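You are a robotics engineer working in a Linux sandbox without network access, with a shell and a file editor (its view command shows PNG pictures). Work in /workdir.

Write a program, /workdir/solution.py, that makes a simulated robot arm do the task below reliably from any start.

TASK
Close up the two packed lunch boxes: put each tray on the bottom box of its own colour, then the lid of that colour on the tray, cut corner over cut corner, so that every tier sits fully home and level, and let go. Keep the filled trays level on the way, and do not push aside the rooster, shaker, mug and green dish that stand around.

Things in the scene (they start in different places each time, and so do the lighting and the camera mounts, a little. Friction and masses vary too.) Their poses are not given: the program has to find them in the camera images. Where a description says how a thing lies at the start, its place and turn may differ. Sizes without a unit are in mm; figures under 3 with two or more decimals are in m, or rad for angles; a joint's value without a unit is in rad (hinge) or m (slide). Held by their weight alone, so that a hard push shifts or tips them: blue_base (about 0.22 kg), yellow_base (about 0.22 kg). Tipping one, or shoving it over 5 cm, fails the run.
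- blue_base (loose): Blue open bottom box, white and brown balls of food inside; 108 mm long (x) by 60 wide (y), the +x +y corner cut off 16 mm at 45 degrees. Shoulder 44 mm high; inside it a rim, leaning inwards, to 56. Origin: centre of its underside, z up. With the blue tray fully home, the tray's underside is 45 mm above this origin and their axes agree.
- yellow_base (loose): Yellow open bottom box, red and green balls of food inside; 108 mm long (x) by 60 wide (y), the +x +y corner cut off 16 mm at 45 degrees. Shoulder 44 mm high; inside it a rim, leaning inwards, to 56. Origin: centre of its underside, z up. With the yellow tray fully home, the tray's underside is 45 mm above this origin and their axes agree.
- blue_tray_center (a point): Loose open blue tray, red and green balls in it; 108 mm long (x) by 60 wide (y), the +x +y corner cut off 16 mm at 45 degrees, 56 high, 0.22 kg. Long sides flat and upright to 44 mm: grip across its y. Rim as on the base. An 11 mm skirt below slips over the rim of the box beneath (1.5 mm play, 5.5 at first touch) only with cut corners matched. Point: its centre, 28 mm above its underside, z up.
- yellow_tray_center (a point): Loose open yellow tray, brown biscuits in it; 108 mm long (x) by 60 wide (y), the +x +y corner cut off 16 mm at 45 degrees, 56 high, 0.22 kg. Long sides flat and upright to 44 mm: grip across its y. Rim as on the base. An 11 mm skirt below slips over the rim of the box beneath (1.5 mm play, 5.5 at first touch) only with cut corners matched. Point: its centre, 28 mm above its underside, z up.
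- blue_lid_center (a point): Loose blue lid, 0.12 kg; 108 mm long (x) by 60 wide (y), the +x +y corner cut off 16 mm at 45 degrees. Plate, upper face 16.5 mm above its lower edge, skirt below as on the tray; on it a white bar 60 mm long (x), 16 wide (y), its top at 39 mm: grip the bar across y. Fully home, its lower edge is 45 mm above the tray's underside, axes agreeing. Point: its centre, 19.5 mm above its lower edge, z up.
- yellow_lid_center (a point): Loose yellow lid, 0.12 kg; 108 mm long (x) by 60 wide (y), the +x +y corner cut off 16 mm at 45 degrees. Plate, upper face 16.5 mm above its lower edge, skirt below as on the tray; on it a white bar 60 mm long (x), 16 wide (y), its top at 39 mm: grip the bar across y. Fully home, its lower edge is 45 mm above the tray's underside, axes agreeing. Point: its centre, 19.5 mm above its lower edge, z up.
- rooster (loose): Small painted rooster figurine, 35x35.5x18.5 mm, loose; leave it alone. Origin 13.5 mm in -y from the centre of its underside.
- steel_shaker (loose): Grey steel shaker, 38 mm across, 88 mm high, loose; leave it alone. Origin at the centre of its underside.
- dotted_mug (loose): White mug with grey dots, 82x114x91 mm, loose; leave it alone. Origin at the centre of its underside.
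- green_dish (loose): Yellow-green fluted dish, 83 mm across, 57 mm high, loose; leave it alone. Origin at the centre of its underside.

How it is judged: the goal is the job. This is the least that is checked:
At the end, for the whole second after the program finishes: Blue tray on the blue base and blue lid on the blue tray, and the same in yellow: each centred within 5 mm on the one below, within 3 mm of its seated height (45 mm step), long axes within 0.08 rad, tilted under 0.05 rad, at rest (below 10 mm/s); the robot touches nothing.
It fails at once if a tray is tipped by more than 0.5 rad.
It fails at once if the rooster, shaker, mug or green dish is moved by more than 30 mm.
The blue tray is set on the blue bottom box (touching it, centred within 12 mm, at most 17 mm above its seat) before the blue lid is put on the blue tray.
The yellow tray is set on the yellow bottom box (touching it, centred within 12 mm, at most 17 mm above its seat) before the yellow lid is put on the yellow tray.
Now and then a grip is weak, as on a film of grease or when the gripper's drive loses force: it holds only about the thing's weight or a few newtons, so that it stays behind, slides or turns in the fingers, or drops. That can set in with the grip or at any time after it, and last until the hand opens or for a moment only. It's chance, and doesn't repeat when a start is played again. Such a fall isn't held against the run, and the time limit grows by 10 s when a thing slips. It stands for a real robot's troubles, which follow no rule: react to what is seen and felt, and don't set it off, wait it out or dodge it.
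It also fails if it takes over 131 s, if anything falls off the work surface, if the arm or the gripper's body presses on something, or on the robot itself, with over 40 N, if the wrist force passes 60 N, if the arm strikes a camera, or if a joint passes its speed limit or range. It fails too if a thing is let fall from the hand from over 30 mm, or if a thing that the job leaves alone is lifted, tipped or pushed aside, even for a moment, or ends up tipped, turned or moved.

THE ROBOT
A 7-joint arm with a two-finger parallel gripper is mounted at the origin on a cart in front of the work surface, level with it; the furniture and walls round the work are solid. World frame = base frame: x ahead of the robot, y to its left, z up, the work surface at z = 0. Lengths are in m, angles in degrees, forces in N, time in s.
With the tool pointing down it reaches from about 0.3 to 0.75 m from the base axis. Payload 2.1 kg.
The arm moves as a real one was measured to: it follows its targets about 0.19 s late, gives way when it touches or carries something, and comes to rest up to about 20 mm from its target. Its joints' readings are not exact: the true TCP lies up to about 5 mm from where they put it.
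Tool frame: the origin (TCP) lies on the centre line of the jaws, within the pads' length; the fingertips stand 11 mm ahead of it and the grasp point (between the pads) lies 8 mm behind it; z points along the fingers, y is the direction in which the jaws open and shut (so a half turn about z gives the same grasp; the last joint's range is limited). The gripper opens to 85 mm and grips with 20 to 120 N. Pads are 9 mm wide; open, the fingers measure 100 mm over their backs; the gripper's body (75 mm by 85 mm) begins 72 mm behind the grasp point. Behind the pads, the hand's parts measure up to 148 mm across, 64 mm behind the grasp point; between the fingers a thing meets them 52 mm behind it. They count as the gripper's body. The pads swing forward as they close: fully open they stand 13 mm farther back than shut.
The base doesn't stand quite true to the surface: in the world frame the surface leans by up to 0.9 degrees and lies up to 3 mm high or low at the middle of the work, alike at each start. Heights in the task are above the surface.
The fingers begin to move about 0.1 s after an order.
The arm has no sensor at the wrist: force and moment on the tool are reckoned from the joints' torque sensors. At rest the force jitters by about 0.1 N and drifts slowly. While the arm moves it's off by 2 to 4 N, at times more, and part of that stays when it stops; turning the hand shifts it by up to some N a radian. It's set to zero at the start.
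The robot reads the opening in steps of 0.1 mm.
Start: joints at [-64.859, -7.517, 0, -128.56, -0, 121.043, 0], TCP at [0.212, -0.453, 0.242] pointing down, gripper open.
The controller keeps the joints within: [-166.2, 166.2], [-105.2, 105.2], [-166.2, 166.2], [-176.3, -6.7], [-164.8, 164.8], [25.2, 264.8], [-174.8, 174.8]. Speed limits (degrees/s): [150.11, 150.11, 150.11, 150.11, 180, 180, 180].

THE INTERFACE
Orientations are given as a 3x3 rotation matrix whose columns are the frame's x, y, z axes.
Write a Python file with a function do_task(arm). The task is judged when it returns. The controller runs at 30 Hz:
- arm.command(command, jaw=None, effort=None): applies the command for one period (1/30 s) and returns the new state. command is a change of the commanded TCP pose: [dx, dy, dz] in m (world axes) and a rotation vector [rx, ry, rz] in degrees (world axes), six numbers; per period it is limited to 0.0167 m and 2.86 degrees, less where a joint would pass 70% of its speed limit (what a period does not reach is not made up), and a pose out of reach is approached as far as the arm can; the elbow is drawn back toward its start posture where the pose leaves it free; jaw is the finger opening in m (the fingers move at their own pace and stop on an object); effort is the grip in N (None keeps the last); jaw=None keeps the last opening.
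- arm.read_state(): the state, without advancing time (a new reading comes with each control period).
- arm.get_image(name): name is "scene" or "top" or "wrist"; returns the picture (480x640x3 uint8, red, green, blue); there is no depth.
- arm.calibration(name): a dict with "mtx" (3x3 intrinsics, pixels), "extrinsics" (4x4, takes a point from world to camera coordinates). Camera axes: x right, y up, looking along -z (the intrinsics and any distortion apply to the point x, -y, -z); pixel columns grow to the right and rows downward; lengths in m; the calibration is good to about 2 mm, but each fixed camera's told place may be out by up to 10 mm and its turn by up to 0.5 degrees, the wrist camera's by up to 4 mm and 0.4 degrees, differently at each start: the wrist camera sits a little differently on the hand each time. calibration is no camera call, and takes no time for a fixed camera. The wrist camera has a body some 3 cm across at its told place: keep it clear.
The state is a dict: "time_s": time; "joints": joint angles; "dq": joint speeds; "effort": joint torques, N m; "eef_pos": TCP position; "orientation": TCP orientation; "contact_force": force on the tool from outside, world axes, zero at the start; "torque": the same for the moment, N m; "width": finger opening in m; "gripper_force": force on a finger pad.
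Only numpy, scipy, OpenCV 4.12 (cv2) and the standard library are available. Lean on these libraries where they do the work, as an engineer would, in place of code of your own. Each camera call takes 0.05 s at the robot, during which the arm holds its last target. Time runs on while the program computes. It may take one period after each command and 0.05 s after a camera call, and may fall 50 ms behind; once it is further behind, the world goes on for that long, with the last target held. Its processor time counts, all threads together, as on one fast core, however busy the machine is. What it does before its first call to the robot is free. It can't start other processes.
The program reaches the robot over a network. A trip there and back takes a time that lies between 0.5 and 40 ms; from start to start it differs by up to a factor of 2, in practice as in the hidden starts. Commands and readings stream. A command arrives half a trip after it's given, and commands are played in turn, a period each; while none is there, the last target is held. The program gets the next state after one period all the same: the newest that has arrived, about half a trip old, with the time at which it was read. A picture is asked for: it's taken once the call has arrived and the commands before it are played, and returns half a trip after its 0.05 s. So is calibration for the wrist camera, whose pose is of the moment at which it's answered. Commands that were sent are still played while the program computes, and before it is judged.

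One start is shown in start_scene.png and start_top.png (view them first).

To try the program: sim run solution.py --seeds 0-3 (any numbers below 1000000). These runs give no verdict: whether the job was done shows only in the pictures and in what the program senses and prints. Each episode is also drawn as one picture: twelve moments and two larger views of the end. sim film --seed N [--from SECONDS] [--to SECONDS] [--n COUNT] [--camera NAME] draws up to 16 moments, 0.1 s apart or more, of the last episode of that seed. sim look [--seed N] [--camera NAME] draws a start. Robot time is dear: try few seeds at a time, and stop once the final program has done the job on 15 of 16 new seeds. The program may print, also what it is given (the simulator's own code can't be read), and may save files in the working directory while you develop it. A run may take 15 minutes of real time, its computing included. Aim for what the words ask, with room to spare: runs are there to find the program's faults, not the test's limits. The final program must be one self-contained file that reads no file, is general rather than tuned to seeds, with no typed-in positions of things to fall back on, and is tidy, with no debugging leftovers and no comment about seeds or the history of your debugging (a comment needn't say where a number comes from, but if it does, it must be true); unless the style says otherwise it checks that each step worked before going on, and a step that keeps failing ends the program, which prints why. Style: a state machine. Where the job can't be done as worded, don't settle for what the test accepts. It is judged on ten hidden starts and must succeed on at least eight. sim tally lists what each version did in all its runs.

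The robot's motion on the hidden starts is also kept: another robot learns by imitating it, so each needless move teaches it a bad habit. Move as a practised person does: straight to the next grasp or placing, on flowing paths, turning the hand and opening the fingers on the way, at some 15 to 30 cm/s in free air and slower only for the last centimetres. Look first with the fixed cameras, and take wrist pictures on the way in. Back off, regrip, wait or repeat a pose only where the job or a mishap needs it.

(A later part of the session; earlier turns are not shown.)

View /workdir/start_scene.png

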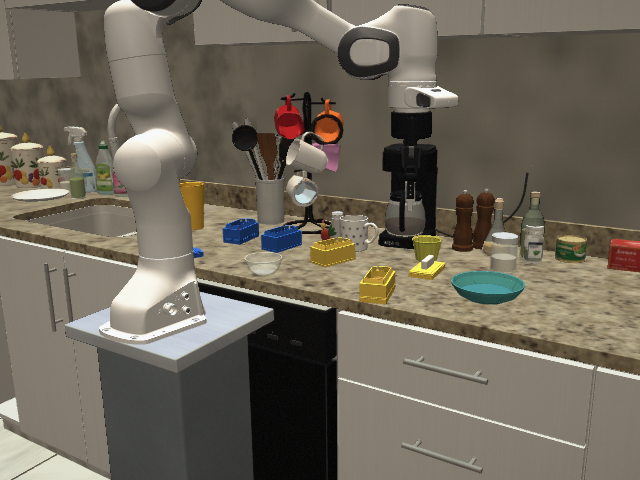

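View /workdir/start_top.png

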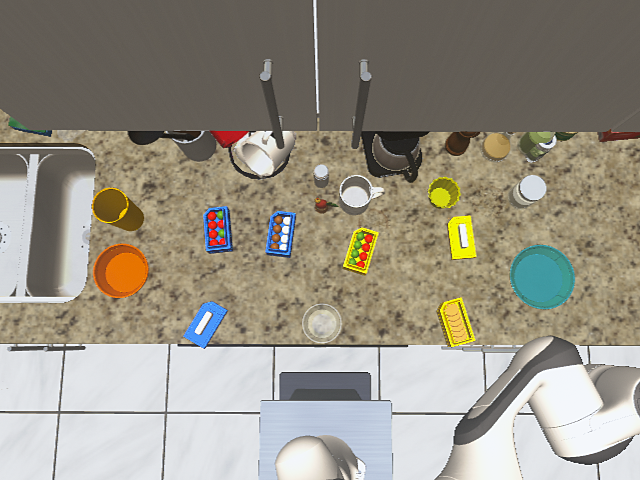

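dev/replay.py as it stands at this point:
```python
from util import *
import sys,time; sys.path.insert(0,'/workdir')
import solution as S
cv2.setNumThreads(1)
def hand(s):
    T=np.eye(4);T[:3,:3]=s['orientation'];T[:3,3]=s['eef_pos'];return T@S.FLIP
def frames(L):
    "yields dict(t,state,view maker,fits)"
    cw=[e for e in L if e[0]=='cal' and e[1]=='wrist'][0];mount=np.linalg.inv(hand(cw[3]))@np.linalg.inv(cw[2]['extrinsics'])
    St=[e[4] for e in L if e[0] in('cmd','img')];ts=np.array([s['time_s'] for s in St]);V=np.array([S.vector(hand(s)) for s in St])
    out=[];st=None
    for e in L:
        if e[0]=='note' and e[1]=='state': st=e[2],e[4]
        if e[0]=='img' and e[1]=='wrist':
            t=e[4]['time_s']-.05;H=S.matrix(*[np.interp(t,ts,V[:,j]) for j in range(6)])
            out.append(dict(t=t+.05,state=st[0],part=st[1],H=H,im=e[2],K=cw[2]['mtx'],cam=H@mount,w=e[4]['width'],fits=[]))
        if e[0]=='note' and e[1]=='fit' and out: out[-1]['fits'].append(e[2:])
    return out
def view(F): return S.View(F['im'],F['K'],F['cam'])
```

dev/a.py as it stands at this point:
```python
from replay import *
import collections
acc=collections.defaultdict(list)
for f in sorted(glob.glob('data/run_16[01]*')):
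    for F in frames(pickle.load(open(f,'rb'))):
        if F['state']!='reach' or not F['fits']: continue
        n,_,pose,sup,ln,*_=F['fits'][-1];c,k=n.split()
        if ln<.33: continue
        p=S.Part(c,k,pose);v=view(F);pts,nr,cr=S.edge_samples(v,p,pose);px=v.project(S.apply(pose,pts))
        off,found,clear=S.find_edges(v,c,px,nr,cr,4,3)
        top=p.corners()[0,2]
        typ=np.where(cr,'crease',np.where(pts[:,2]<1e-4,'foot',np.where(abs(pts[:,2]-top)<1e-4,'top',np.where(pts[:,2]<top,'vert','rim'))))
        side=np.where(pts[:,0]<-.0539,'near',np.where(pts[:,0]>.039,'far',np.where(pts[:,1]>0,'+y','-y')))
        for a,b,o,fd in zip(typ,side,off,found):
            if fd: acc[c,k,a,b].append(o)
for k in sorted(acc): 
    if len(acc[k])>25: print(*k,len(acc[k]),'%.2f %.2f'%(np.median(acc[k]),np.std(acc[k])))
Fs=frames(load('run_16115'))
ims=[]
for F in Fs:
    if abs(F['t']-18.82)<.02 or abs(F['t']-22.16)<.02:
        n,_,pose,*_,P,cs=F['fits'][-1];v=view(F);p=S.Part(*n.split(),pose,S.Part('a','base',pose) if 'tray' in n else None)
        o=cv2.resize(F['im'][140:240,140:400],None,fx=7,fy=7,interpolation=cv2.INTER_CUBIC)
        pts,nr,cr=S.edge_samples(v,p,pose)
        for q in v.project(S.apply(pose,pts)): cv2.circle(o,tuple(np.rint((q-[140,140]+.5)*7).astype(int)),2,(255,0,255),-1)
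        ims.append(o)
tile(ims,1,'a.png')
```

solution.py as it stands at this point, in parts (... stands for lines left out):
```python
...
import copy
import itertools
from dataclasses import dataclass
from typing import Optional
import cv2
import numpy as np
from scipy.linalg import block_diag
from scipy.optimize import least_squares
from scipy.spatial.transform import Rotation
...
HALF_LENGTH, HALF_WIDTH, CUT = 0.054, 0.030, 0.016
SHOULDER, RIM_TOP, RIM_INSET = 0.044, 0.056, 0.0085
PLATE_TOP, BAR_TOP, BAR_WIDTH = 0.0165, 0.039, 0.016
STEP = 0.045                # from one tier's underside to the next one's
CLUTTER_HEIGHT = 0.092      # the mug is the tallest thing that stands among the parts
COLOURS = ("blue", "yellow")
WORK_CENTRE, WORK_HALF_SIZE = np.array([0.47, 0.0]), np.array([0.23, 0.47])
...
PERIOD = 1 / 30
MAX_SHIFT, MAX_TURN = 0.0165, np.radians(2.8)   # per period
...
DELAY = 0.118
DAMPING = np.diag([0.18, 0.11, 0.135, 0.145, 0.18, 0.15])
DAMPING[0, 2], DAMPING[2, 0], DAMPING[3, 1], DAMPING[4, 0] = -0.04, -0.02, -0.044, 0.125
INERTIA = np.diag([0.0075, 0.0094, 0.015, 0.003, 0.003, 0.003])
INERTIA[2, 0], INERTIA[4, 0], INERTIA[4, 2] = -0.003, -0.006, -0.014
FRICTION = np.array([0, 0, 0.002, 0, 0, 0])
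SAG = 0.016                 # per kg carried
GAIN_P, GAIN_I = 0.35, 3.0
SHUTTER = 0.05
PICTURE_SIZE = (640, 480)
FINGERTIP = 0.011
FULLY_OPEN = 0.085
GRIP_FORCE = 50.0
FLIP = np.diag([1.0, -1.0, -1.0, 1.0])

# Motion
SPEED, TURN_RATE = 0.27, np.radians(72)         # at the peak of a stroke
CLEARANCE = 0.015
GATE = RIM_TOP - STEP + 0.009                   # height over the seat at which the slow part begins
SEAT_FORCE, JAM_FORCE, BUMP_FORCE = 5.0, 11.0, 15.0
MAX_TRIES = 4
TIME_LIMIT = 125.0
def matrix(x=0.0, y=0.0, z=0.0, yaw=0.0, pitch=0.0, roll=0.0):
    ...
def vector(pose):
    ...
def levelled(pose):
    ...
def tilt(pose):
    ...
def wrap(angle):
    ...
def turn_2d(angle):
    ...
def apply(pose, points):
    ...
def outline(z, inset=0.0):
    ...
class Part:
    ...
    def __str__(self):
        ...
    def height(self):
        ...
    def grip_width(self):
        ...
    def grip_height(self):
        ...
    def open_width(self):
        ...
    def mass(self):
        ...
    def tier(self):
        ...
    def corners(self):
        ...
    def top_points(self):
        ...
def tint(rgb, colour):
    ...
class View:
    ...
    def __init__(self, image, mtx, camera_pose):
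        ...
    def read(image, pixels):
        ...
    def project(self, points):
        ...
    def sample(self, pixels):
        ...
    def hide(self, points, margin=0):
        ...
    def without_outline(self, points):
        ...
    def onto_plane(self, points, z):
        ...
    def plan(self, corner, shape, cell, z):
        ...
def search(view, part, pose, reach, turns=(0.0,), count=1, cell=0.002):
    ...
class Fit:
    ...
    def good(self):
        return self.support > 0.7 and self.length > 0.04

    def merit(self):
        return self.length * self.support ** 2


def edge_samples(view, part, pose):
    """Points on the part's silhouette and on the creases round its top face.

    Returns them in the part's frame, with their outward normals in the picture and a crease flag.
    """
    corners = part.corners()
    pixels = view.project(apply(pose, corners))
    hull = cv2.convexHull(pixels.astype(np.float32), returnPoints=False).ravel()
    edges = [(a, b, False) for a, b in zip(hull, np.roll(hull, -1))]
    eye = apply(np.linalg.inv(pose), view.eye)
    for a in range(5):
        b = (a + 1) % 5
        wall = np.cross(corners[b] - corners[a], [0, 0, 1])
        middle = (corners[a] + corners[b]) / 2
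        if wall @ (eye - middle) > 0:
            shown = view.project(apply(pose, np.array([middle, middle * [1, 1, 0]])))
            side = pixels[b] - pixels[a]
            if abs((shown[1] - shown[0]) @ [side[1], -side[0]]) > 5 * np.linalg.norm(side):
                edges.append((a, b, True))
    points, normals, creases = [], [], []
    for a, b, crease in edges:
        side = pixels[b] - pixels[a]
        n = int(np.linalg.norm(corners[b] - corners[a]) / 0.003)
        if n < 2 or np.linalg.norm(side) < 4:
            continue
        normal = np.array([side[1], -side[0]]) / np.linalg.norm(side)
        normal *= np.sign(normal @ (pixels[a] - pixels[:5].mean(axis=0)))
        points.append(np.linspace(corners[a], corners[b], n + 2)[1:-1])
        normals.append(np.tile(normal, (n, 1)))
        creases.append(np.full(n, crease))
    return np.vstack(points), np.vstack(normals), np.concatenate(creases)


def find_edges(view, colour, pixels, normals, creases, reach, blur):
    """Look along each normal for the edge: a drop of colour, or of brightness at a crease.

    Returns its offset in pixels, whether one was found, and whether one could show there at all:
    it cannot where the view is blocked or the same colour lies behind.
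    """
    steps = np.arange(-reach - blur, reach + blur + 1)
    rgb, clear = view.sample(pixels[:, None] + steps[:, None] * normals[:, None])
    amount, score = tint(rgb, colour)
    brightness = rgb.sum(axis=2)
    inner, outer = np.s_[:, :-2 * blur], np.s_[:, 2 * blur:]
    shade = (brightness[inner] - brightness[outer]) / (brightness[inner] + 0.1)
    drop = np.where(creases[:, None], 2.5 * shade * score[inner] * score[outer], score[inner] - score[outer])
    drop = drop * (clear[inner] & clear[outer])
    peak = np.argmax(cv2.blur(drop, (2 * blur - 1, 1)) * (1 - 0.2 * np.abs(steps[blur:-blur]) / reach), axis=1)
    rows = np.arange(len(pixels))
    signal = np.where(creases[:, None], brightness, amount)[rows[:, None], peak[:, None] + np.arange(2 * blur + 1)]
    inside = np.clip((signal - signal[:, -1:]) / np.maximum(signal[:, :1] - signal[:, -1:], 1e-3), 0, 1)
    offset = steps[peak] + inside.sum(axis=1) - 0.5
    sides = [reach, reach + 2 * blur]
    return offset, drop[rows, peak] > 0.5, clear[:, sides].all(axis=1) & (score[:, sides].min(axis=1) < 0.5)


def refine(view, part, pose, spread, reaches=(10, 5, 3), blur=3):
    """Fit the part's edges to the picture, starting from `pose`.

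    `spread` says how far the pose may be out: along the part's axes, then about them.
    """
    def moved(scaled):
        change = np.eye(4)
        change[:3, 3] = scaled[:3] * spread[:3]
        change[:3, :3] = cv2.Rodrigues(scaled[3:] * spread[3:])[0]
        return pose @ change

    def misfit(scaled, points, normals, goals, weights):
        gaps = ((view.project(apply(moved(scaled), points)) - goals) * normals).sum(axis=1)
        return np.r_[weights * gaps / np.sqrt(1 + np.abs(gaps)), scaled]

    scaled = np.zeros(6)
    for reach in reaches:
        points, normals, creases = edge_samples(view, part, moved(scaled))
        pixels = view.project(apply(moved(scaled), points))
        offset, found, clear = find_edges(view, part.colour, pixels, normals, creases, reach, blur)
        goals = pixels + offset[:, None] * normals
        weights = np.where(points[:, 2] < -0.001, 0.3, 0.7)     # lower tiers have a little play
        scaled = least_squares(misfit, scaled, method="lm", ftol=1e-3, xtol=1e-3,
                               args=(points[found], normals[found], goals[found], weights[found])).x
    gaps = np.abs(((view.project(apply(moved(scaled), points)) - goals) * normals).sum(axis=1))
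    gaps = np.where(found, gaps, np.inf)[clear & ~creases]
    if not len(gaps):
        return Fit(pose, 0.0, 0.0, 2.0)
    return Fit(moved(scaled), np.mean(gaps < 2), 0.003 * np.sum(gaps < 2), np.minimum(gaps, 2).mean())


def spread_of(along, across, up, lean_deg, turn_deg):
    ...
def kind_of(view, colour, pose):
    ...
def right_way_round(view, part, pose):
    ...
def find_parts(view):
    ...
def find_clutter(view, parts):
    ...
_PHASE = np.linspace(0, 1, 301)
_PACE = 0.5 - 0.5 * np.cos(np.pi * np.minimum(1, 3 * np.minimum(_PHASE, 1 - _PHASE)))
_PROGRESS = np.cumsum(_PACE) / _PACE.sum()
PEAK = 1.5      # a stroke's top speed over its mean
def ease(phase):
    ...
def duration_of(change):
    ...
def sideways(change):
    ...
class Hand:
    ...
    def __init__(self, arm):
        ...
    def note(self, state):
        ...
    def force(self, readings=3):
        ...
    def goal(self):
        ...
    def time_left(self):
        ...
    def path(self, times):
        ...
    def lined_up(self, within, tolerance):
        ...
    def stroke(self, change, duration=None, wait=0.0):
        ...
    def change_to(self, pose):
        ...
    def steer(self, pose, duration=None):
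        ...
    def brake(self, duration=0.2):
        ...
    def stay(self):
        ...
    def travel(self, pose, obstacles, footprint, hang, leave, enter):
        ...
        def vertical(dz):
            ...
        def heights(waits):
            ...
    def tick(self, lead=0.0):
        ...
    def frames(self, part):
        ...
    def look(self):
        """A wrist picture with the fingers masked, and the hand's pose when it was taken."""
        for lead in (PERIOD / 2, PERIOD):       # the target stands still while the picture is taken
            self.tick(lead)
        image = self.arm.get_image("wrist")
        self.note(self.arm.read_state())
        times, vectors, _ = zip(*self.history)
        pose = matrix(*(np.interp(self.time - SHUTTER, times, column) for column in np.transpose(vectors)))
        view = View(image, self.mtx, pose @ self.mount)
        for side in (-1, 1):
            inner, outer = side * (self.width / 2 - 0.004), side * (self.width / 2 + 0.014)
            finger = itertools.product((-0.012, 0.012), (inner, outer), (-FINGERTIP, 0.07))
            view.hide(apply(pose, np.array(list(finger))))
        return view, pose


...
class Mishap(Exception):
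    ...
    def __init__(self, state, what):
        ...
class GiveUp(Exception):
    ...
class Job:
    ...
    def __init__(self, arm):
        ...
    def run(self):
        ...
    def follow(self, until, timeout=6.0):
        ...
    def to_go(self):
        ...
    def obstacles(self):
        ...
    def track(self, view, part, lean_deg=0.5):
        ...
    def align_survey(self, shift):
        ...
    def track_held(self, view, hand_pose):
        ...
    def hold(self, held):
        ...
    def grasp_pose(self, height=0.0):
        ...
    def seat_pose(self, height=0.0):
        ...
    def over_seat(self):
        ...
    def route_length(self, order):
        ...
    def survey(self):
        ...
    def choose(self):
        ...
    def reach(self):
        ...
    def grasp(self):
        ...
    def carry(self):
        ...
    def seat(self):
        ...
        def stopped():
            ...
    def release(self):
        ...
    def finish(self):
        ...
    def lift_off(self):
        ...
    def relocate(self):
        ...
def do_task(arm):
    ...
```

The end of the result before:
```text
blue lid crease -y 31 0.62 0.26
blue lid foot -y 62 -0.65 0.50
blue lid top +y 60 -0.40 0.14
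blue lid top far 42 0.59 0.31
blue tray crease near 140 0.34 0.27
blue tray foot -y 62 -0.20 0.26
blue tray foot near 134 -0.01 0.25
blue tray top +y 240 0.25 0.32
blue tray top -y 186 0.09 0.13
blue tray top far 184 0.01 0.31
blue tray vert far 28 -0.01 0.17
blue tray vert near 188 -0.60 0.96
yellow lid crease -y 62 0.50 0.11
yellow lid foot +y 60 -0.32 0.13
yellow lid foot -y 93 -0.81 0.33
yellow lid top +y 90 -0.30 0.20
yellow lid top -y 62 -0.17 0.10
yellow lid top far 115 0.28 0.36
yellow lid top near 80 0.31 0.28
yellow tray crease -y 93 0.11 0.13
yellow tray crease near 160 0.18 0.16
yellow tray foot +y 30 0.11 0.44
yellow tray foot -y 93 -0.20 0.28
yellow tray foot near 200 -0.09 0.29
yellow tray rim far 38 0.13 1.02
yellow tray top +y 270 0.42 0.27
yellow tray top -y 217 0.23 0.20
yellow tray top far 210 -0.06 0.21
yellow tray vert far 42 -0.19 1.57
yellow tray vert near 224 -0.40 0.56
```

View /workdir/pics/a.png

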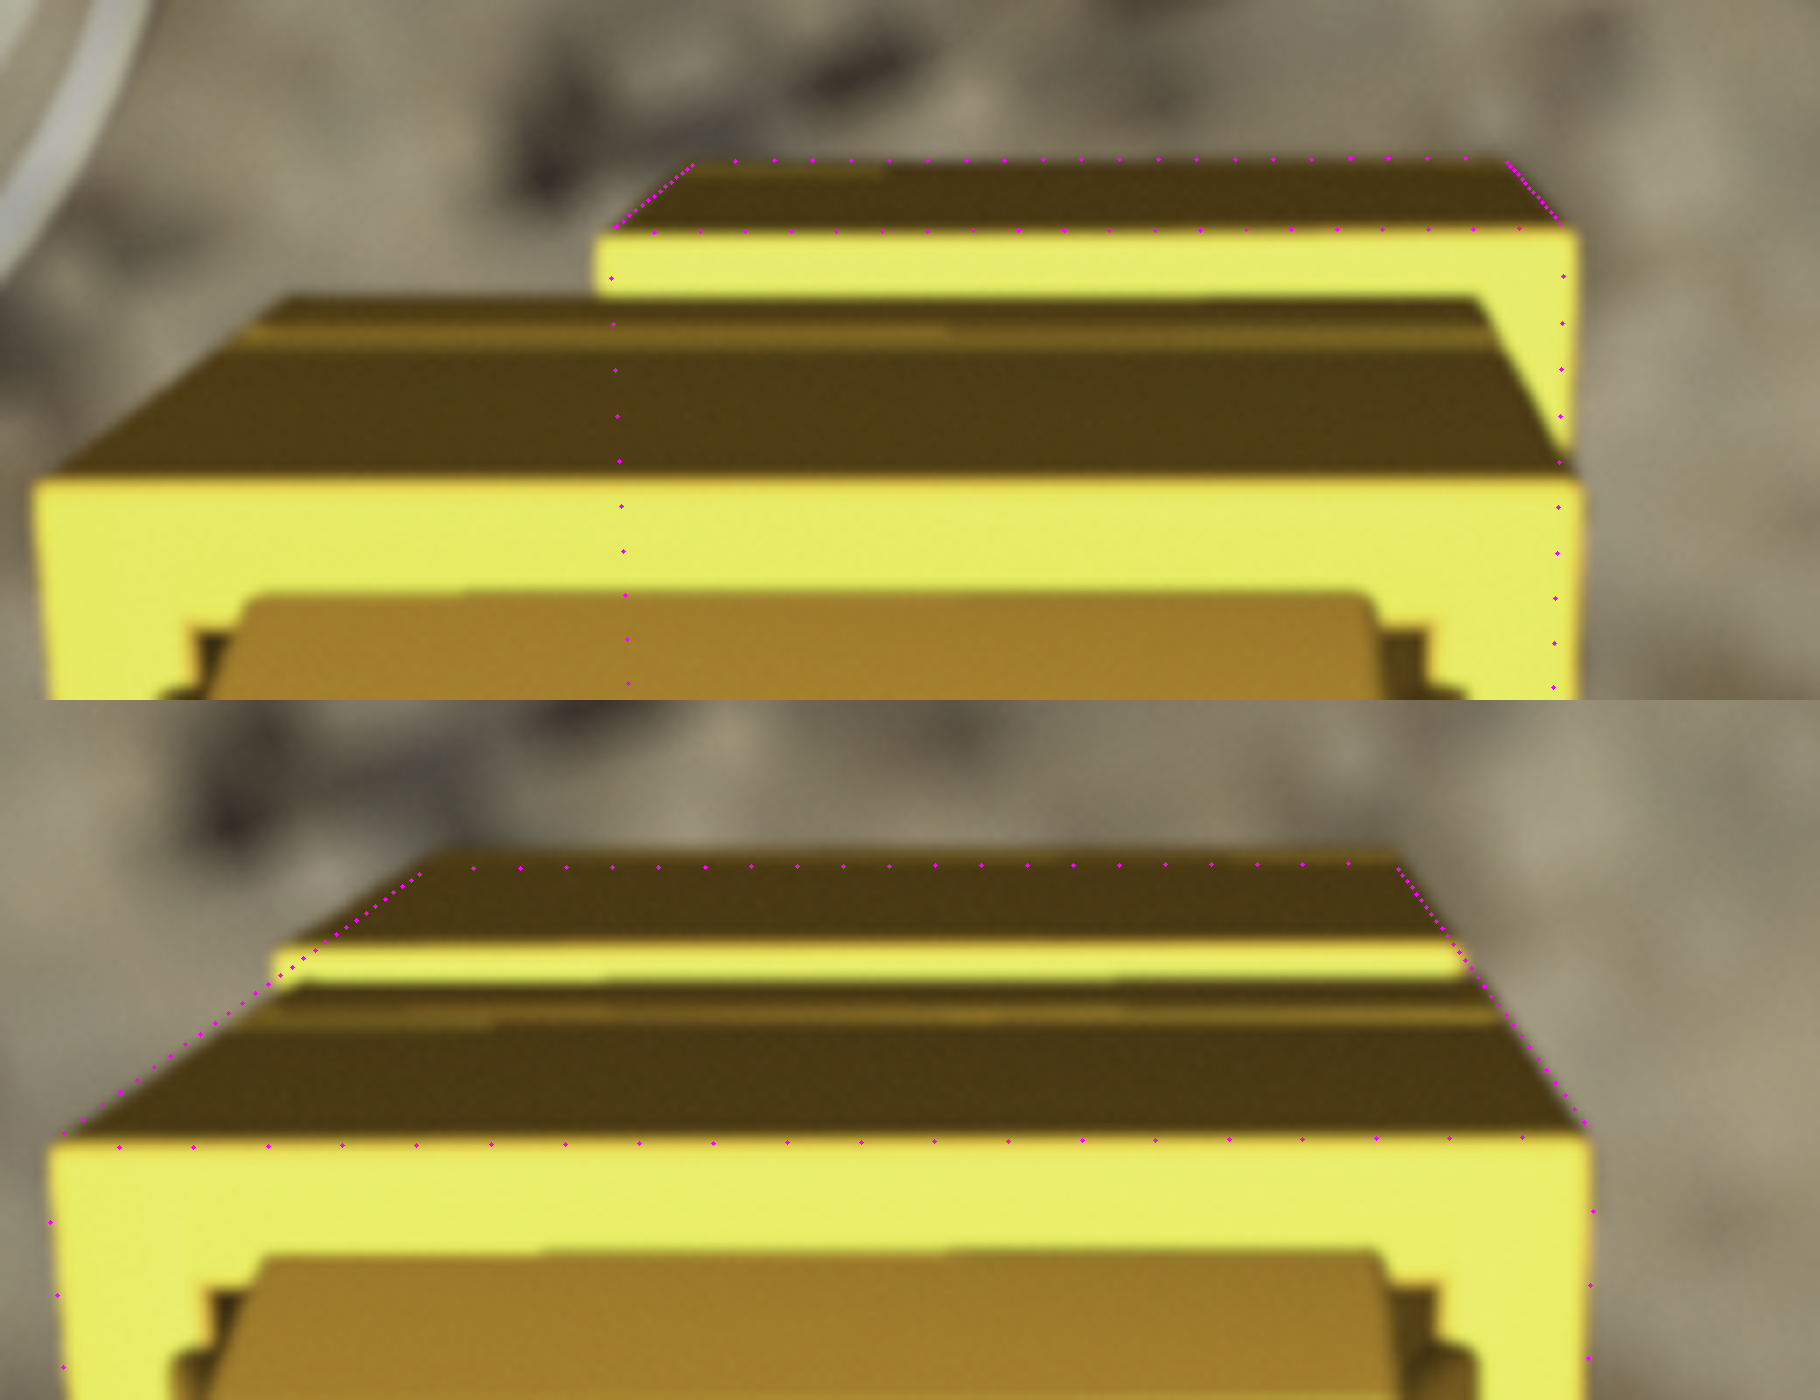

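```bash
cd /workdir; python3 - <<'E'
s=open('solution.py').read()
s=s.replace('''        side = pixels[b] - pixels[a]
        n = int(np.linalg.norm(corners[b] - corners[a]) / 0.003)
        if n < 2 or np.linalg.norm(side) < 4:
            continue
        normal = np.array([side[1], -side[0]]) / np.linalg.norm(side)
''','''        side = pixels[b] - pixels[a]
        span, margin = np.linalg.norm(side), 2 * blur - 2       # corners are blurred, so keep off them
        n = int(min(np.linalg.norm(corners[b] - corners[a]) / SAMPLE_STEP, span - 2 * margin))
        if n < 1:
            continue
        normal = np.array([side[1], -side[0]]) / span
''')
s=s.replace('''        points.append(np.linspace(corners[a], corners[b], n + 2)[1:-1])
''','''        points.append(corners[a] + np.linspace(margin, span - margin, n)[:, None] / span * (corners[b] - corners[a]))
''')
s=s.replace("def edge_samples(view, part, pose):","def edge_samples(view, part, pose, blur):").replace("edge_samples(view, part, moved(scaled))","edge_samples(view, part, moved(scaled), blur)")
s=s.replace("0.003 * np.sum(gaps < 2)","SAMPLE_STEP * np.sum(gaps < 2)")
s=s.replace("PICTURE_SIZE = (640, 480)\n","PICTURE_SIZE = (640, 480)\nSAMPLE_STEP = 0.003         # between the points at which an edge is looked for\n")
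s=s.replace("    amount, score = tint(rgb, colour)\n","    score = tint(rgb, colour)[1]\n")
s=s.replace('''    signal = np.where(creases[:, None], brightness, amount)[rows[:, None], peak[:, None] + np.arange(2 * blur + 1)]
    inside = np.clip((signal - signal[:, -1:]) / np.maximum(signal[:, :1] - signal[:, -1:], 1e-3), 0, 1)
''','''    light = rgb[rows[:, None], peak[:, None] + np.arange(2 * blur + 1)] ** 2.2      # blur mixes light, not pixel values
    signal = np.where(creases[:, None], light.sum(axis=2), tint(light, colour)[0])
    inside = np.clip((signal - signal[:, -1:]) / np.maximum(signal[:, :1] - signal[:, -1:], 1e-4), 0, 1)
''')
a=s.index("        for side in (-1, 1):");b=s.index("        return view, pose")
s=s[:a]+'''        half = self.width / 2
        finger = (-0.012, 0.012), (half - 0.004, half + 0.014), (-FINGERTIP, 0.07)
        linkage = (-0.012, 0.03), (half, 0.074), (0.042, 0.07)
        for box, side in itertools.product((finger, linkage), (-1, 1)):
            view.hide(apply(pose, np.array(list(itertools.product(*box))) * [1, side, 1]))
'''+s[b:]
open('solution.py','w').write(s)
E
cat >> dev/replay.py <<'E'
import itertools
def mview(F):
    v=view(F);half=F['w']/2
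    finger = (-0.012, 0.012), (half - 0.004, half + 0.014), (-.011, 0.07)
    linkage = (-0.012, 0.03), (half, 0.074), (0.042, 0.07)
    for box, side in itertools.product((finger, linkage), (-1, 1)):
        v.hide(S.apply(F['H'], np.array(list(itertools.product(*box))) * [1, side, 1]))
    return v
def mk(n,pose,cs):
    p=S.Part(*n.split(),pose);q=p
    for _ in range(round(-cs[5,2]/.045)): q.below=S.Part('x','base',pose);q=q.below
    return p
E
cat > dev/a.py <<'E'
from replay import *
import collections
acc=collections.defaultdict(list);D=collections.defaultdict(list)
for f in sorted(glob.glob('data/run_1[56]*'))[3:]:
    rows=[];held=[]
    for F in frames(pickle.load(open(f,'rb'))):
        if not F['fits']: continue
        v=mview(F);n,_,pose,sup,ln,err,P,cs=F['fits'][-1]
        if F['state']=='reach':
            p=mk(n,pose,cs);ft=S.refine(v,p,pose,S.spread_of(.01,.01,.01,.5,4));pose=ft.pose;c,k=n.split()
            pts,nr,cr=S.edge_samples(v,p,pose,3);px=v.project(S.apply(pose,pts))
            off,found,clear=S.find_edges(v,c,px,nr,cr,4,3);top=p.corners()[0,2]
            typ=np.where(cr,'crease',np.where(pts[:,2]<1e-4,'foot',np.where(abs(pts[:,2]-top)<1e-4,'top',np.where(pts[:,2]<top,'vert','rim'))))
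            for a,o,fd in zip(typ,off,found):
                if fd: acc[c,k,a].append(o)
        if F['state']=='carry':
            hs=[x for x in F['fits'] if x[0]==F['part']];h=max(hs,key=lambda x:x[3]*x[4])
            hp=mk(h[0],h[2],h[7]);hf=S.refine(v,hp,h[2],np.r_[0.003, 0.003, 0.003, np.radians([0.2, 1, 0.3])],(4,3));held.append(S.vector(np.linalg.inv(F['H'])@hf.pose))
            if n==F['part'] or sup<.6: continue
            v.hide(S.apply(h[2],h[7]),3)
            ft=S.refine(v,mk(n,pose,cs),pose,S.spread_of(.01,.01,.005,.5,4));rows.append((ft,pose))
        if F['state']=='release':
            ft=S.refine(v,mk(n,pose,cs),pose,S.spread_of(.005,.005,.005,2,2));z=ft.pose[2,3]-.045
            print(f[9:14],n,'err %.2f'%ft.error,' | '.join('%.1f (%.1f) l%.2f s%.2f'%((a.pose[2,3]-z)*1e3,(b[2,3]-pose[2,3]+.045)*1e3,a.length,a.support) for a,b in rows),' pitch',np.round(np.degrees([h[4] for h in held]),1));rows=[];held=[]
for k in sorted(acc): 
    if len(acc[k])>25: print(*k,len(acc[k]),'%.2f %.2f'%(np.median(acc[k]),np.std(acc[k])))
E
python3 dev/a.py; python3 dev/ttop.py | cut -c1-16,95-
```

```text
15973 yellow tray err 0.52 0.8 (0.6) l0.28 s1.00 | -0.1 (-1.0) l0.11 s1.00  pitch [-0.3 -0.3 -0.2]
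15973 yellow lid err 0.95 2.9 (2.8) l0.33 s0.96 | 2.3 (1.6) l0.16 s0.95  pitch [-0.4 -0.4 -0.7]
15973 blue tray err 0.56 -1.8 (-3.3) l0.19 s0.94 | -2.1 (-3.7) l0.10 s0.95  pitch [-0.8 -0.6 -0.5]
15973 blue lid err 0.68 2.5 (1.4) l0.20 s1.00 | 0.9 (0.6) l0.16 s0.95  pitch [-1.1 -1.8 -1.5]
15984 blue tray err 0.35 1.3 (0.8) l0.25 s0.96 | -0.5 (-0.5) l0.10 s1.00  pitch [-0.1 -0.2 -0. ]
15984 yellow tray err 0.66 -2.4 (-3.2) l0.13 s1.00 | -0.7 (-3.4) l0.10 s1.00  pitch [-0.3 -0.5 -0.5]
15984 yellow lid err 0.73 -0.5 (1.6) l0.25 s0.92 | 0.2 (0.0) l0.17 s1.00  pitch [-0.3 -0.4 -0.6]
15984 blue lid err 1.03 0.2 (1.5) l0.32 s0.98 | 0.1 (0.0) l0.17 s0.97  pitch [ 0.3 -0.2  0.3]
16109 yellow tray err 0.71 -0.8 (-1.3) l0.26 s1.00 | 0.0 (-2.0) l0.11 s1.00  pitch [-0.   0.1 -0.1]
16109 yellow lid err 0.44 -1.2 (-0.0) l0.20 s0.99 | 1.3 (-0.2) l0.17 s1.00  pitch [-0.3 -0.4 -0.4]
16109 blue tray err 0.57 -5.8 (-6.2) l0.07 s0.96 | -2.5 (-6.0) l0.10 s0.92 | -0.5 (-4.8) l0.13 s1.00 | -0.2 (-4.3) l0.12 s0.93 | -0.1 (-4.4) l0.12 s0.95  pitch [-0.8 -0.9 -0.7 -0.8 -0.7 -0.8]
16109 blue lid err 1.16 1.9 (1.6) l0.34 s0.93 | -0.3 (0.1) l0.12 s0.83  pitch [-1.2 -1.4 -1.3]
16112 blue tray err 0.66 -1.3 (-1.3) l0.26 s0.99 | 1.0 (0.0) l0.23 s0.96 | -2.9 (-1.8) l0.07 s0.93  pitch [-1.5 -1.6 -1.4]
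16112 yellow tray err 0.73 0.7 (0.0) l0.39 s0.97 | 0.7 (-1.4) l0.11 s1.00  pitch [-0.4 -0.5 -0.4]
16112 yellow lid err 0.73 2.7 (3.3) l0.20 s0.88 | 4.1 (3.2) l0.14 s1.00  pitch [-1.1 -1.6 -1.4]
16112 blue lid err 1.07 1.3 (1.1) l0.35 s0.97 | 1.5 (1.0) l0.07 s0.71  pitch [-1.6 -1.7 -1.8]
16114 blue tray err 0.76 0.7 (0.3) l0.36 s0.88 | -2.3 (-1.8) l0.10 s0.89  pitch [-0.8 -1.  -0.6]
16114 yellow tray err 0.74 2.4 (1.5) l0.27 s1.00 | -0.2 (-0.2) l0.11 s1.00  pitch [-0.  -0.1 -0.2]
16114 blue lid err 1.13 0.3 (0.5) l0.37 s0.82 | -0.1 (-0.6) l0.11 s0.75  pitch [-0.3 -0.9 -0.7]
16114 yellow lid err 0.67 4.1 (3.0) l0.32 s0.98 | -0.4 (2.7) l0.09 s0.65  pitch [-0.9 -1.  -1. ]
16115 blue tray err 0.79 1.3 (0.7) l0.31 s0.94 | 0.6 (-0.1) l0.23 s0.92 | -2.9 (-2.1) l0.09 s0.89  pitch [-1.  -1.  -0.2]
16115 blue lid err 0.84 0.6 (0.7) l0.30 s0.88 | 1.3 (-0.1) l0.13 s0.86  pitch [-1.2 -1.6 -1.2]
16115 yellow tray err 0.69 -7.0 (-6.3) l0.16 s0.98 | -0.3 (-5.6) l0.11 s0.97 | -0.6 (-4.9) l0.13 s0.98 | 0.1 (-3.8) l0.13 s0.98 | -0.4 (-4.2) l0.12 s0.98  pitch [-0.3 -0.4 -0.2 -0.6 -0.3 -0.4]
16115 yellow lid err 0.96 1.9 (1.5) l0.36 s0.95 | -0.3 (0.2) l0.12 s0.84  pitch [-0.6 -0.6 -0.8]
16179 yellow tray err 0.31 -3.5 (-4.9) l0.11 s1.00 | -0.7 (-4.7) l0.13 s1.00  pitch [0.4 0.4 0.5]
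16179 yellow lid err 0.71 2.0 (2.2) l0.48 s0.98 | 1.4 (1.7) l0.15 s0.96  pitch [-1.1 -1.1 -1.6]
16179 blue tray err 0.64 -1.8 (-3.1) l0.10 s0.94 | -3.3 (-5.8) l0.10 s0.94 | -1.5 (-5.0) l0.11 s0.92 | -1.1 (-4.2) l0.11 s0.93  pitch [-0.9 -1.1 -0.7 -0.6 -0.7 -0.7]
16179 blue lid err 0.90 3.4 (2.8) l0.15 s0.75 | 0.6 (1.3) l0.11 s0.79  pitch [-1.1 -2.4 -1.5]
16181 yellow tray err 0.44 -1.7 (-0.5) l0.10 s1.00 | 1.6 (0.1) l0.18 s1.00 | -0.1 (-1.9) l0.11 s1.00  pitch [0.2 0.2 0.2]
16181 blue tray err 0.96 2.9 (3.9) l0.09 s0.85 | 0.7 (2.4) l0.06 s0.59  pitch [-1.6 -0.9 -0.6]
16181 blue lid err 0.79 -0.6 (0.5) l0.31 s0.64 | -1.6 (-0.6) l0.10 s0.67  pitch [-1.6 -3.1 -1.7]
16181 yellow lid err 0.65 -0.5 (0.7) l0.20 s0.99 | 2.0 (0.3) l0.18 s1.00  pitch [0.6 0.2 0.1]
blue lid crease 191 0.35 0.84
blue lid foot 450 -1.08 1.14
blue lid top 1040 0.15 0.44
blue lid vert 27 -0.38 0.99
blue tray crease 287 0.01 0.21
blue tray foot 372 -0.01 0.89
blue tray top 1169 -0.06 0.22
blue tray vert 238 -0.00 1.69
yellow lid crease 200 0.24 0.78
yellow lid foot 453 -0.40 0.45
yellow lid top 1001 0.16 0.36
yellow lid vert 26 -0.25 0.83
yellow tray crease 387 -0.06 0.23
yellow tray foot 548 0.01 0.60
yellow tray top 1007 -0.02 0.22
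yellow tray vert 322 0.19 0.86
0 6 0.26 0.01 321.38'] [-20, 7, 27, 8, 14, -31]
1 6 0.25 0.01 23/1.48'] [19, -5, -25, 43, -4, 17]
2 6 0.25 0.01 30/1.29'] [3, -16, 34, 1, -18, -19]
3 6 0.25 0.01 301/1.49'] [3, -5, -20, -40, -14, 35]
4 6 0.26 0.01 29/1.41'] [-5, -16, 30, -12, 3, 9]
5 6 0.25 0.01 345/1.53'] [-2, -2, -9, 3, -19, 14]
6 6 0.25 0.01 29.41'] [-35, -7, -20, -9, 16, 10]
7 6 0.25 0.01 281/1.52'] [-11, -4, 23, 13, -40, -17]
8 6 0.26 0.01 30/1.50'] [12, -25, -25, -4, 32, -45]
9 6 0.25 0.01 33/1.31'] [-41, 10, -29, 15, -29, 31]
10 6 0.25 0.01 32/1.52'] [-14, -2, -18, 14, -13, 5]
11 6 0.25 0.01 2/1.43'] [-21, 17, 17, -17, -14, 19]
12 6 0.25 0.01 33/1.54'] [-30, -1, -16, -18, 21, -42]
13 6 0.24 0.01 27/1.25'] [-2, -10, -32, -20, 10, -18]
14 6 0.24 0.01 35/1.21'] [14, -7, 13, 7, 9, 20]
15 6 0.24 0.01 2/1.05'] [-19, 0, 4, -7, 18, -12]
16 6 0.24 0.01 3/1.54'] [-14, -7, 11, 45, 13, -32]
17 6 0.24 0.01 2/1.22'] [3, -28, -6, -21, 5, 31]
18 6 0.25 0.01 34/1.30'] [21, -17, 16, -21, 2, 37]
19 6 0.25 0.01 302/1.60'] [-11, -7, -18, 1, -34, 24]
20 6 0.25 0.01 33/1.54'] [1, -24, 22, 19, 11, 6]
21 6 0.25 0.01 301/1.64'] [-19, 27, -21, -14, -18, 6]
22 6 0.25 0.01 36/1.52'] [-3, 5, -7, 11, 8, 2]
23 6 0.25 0.01 303/1.33'] [-24, -18, 8, -14, 34, -32]
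```

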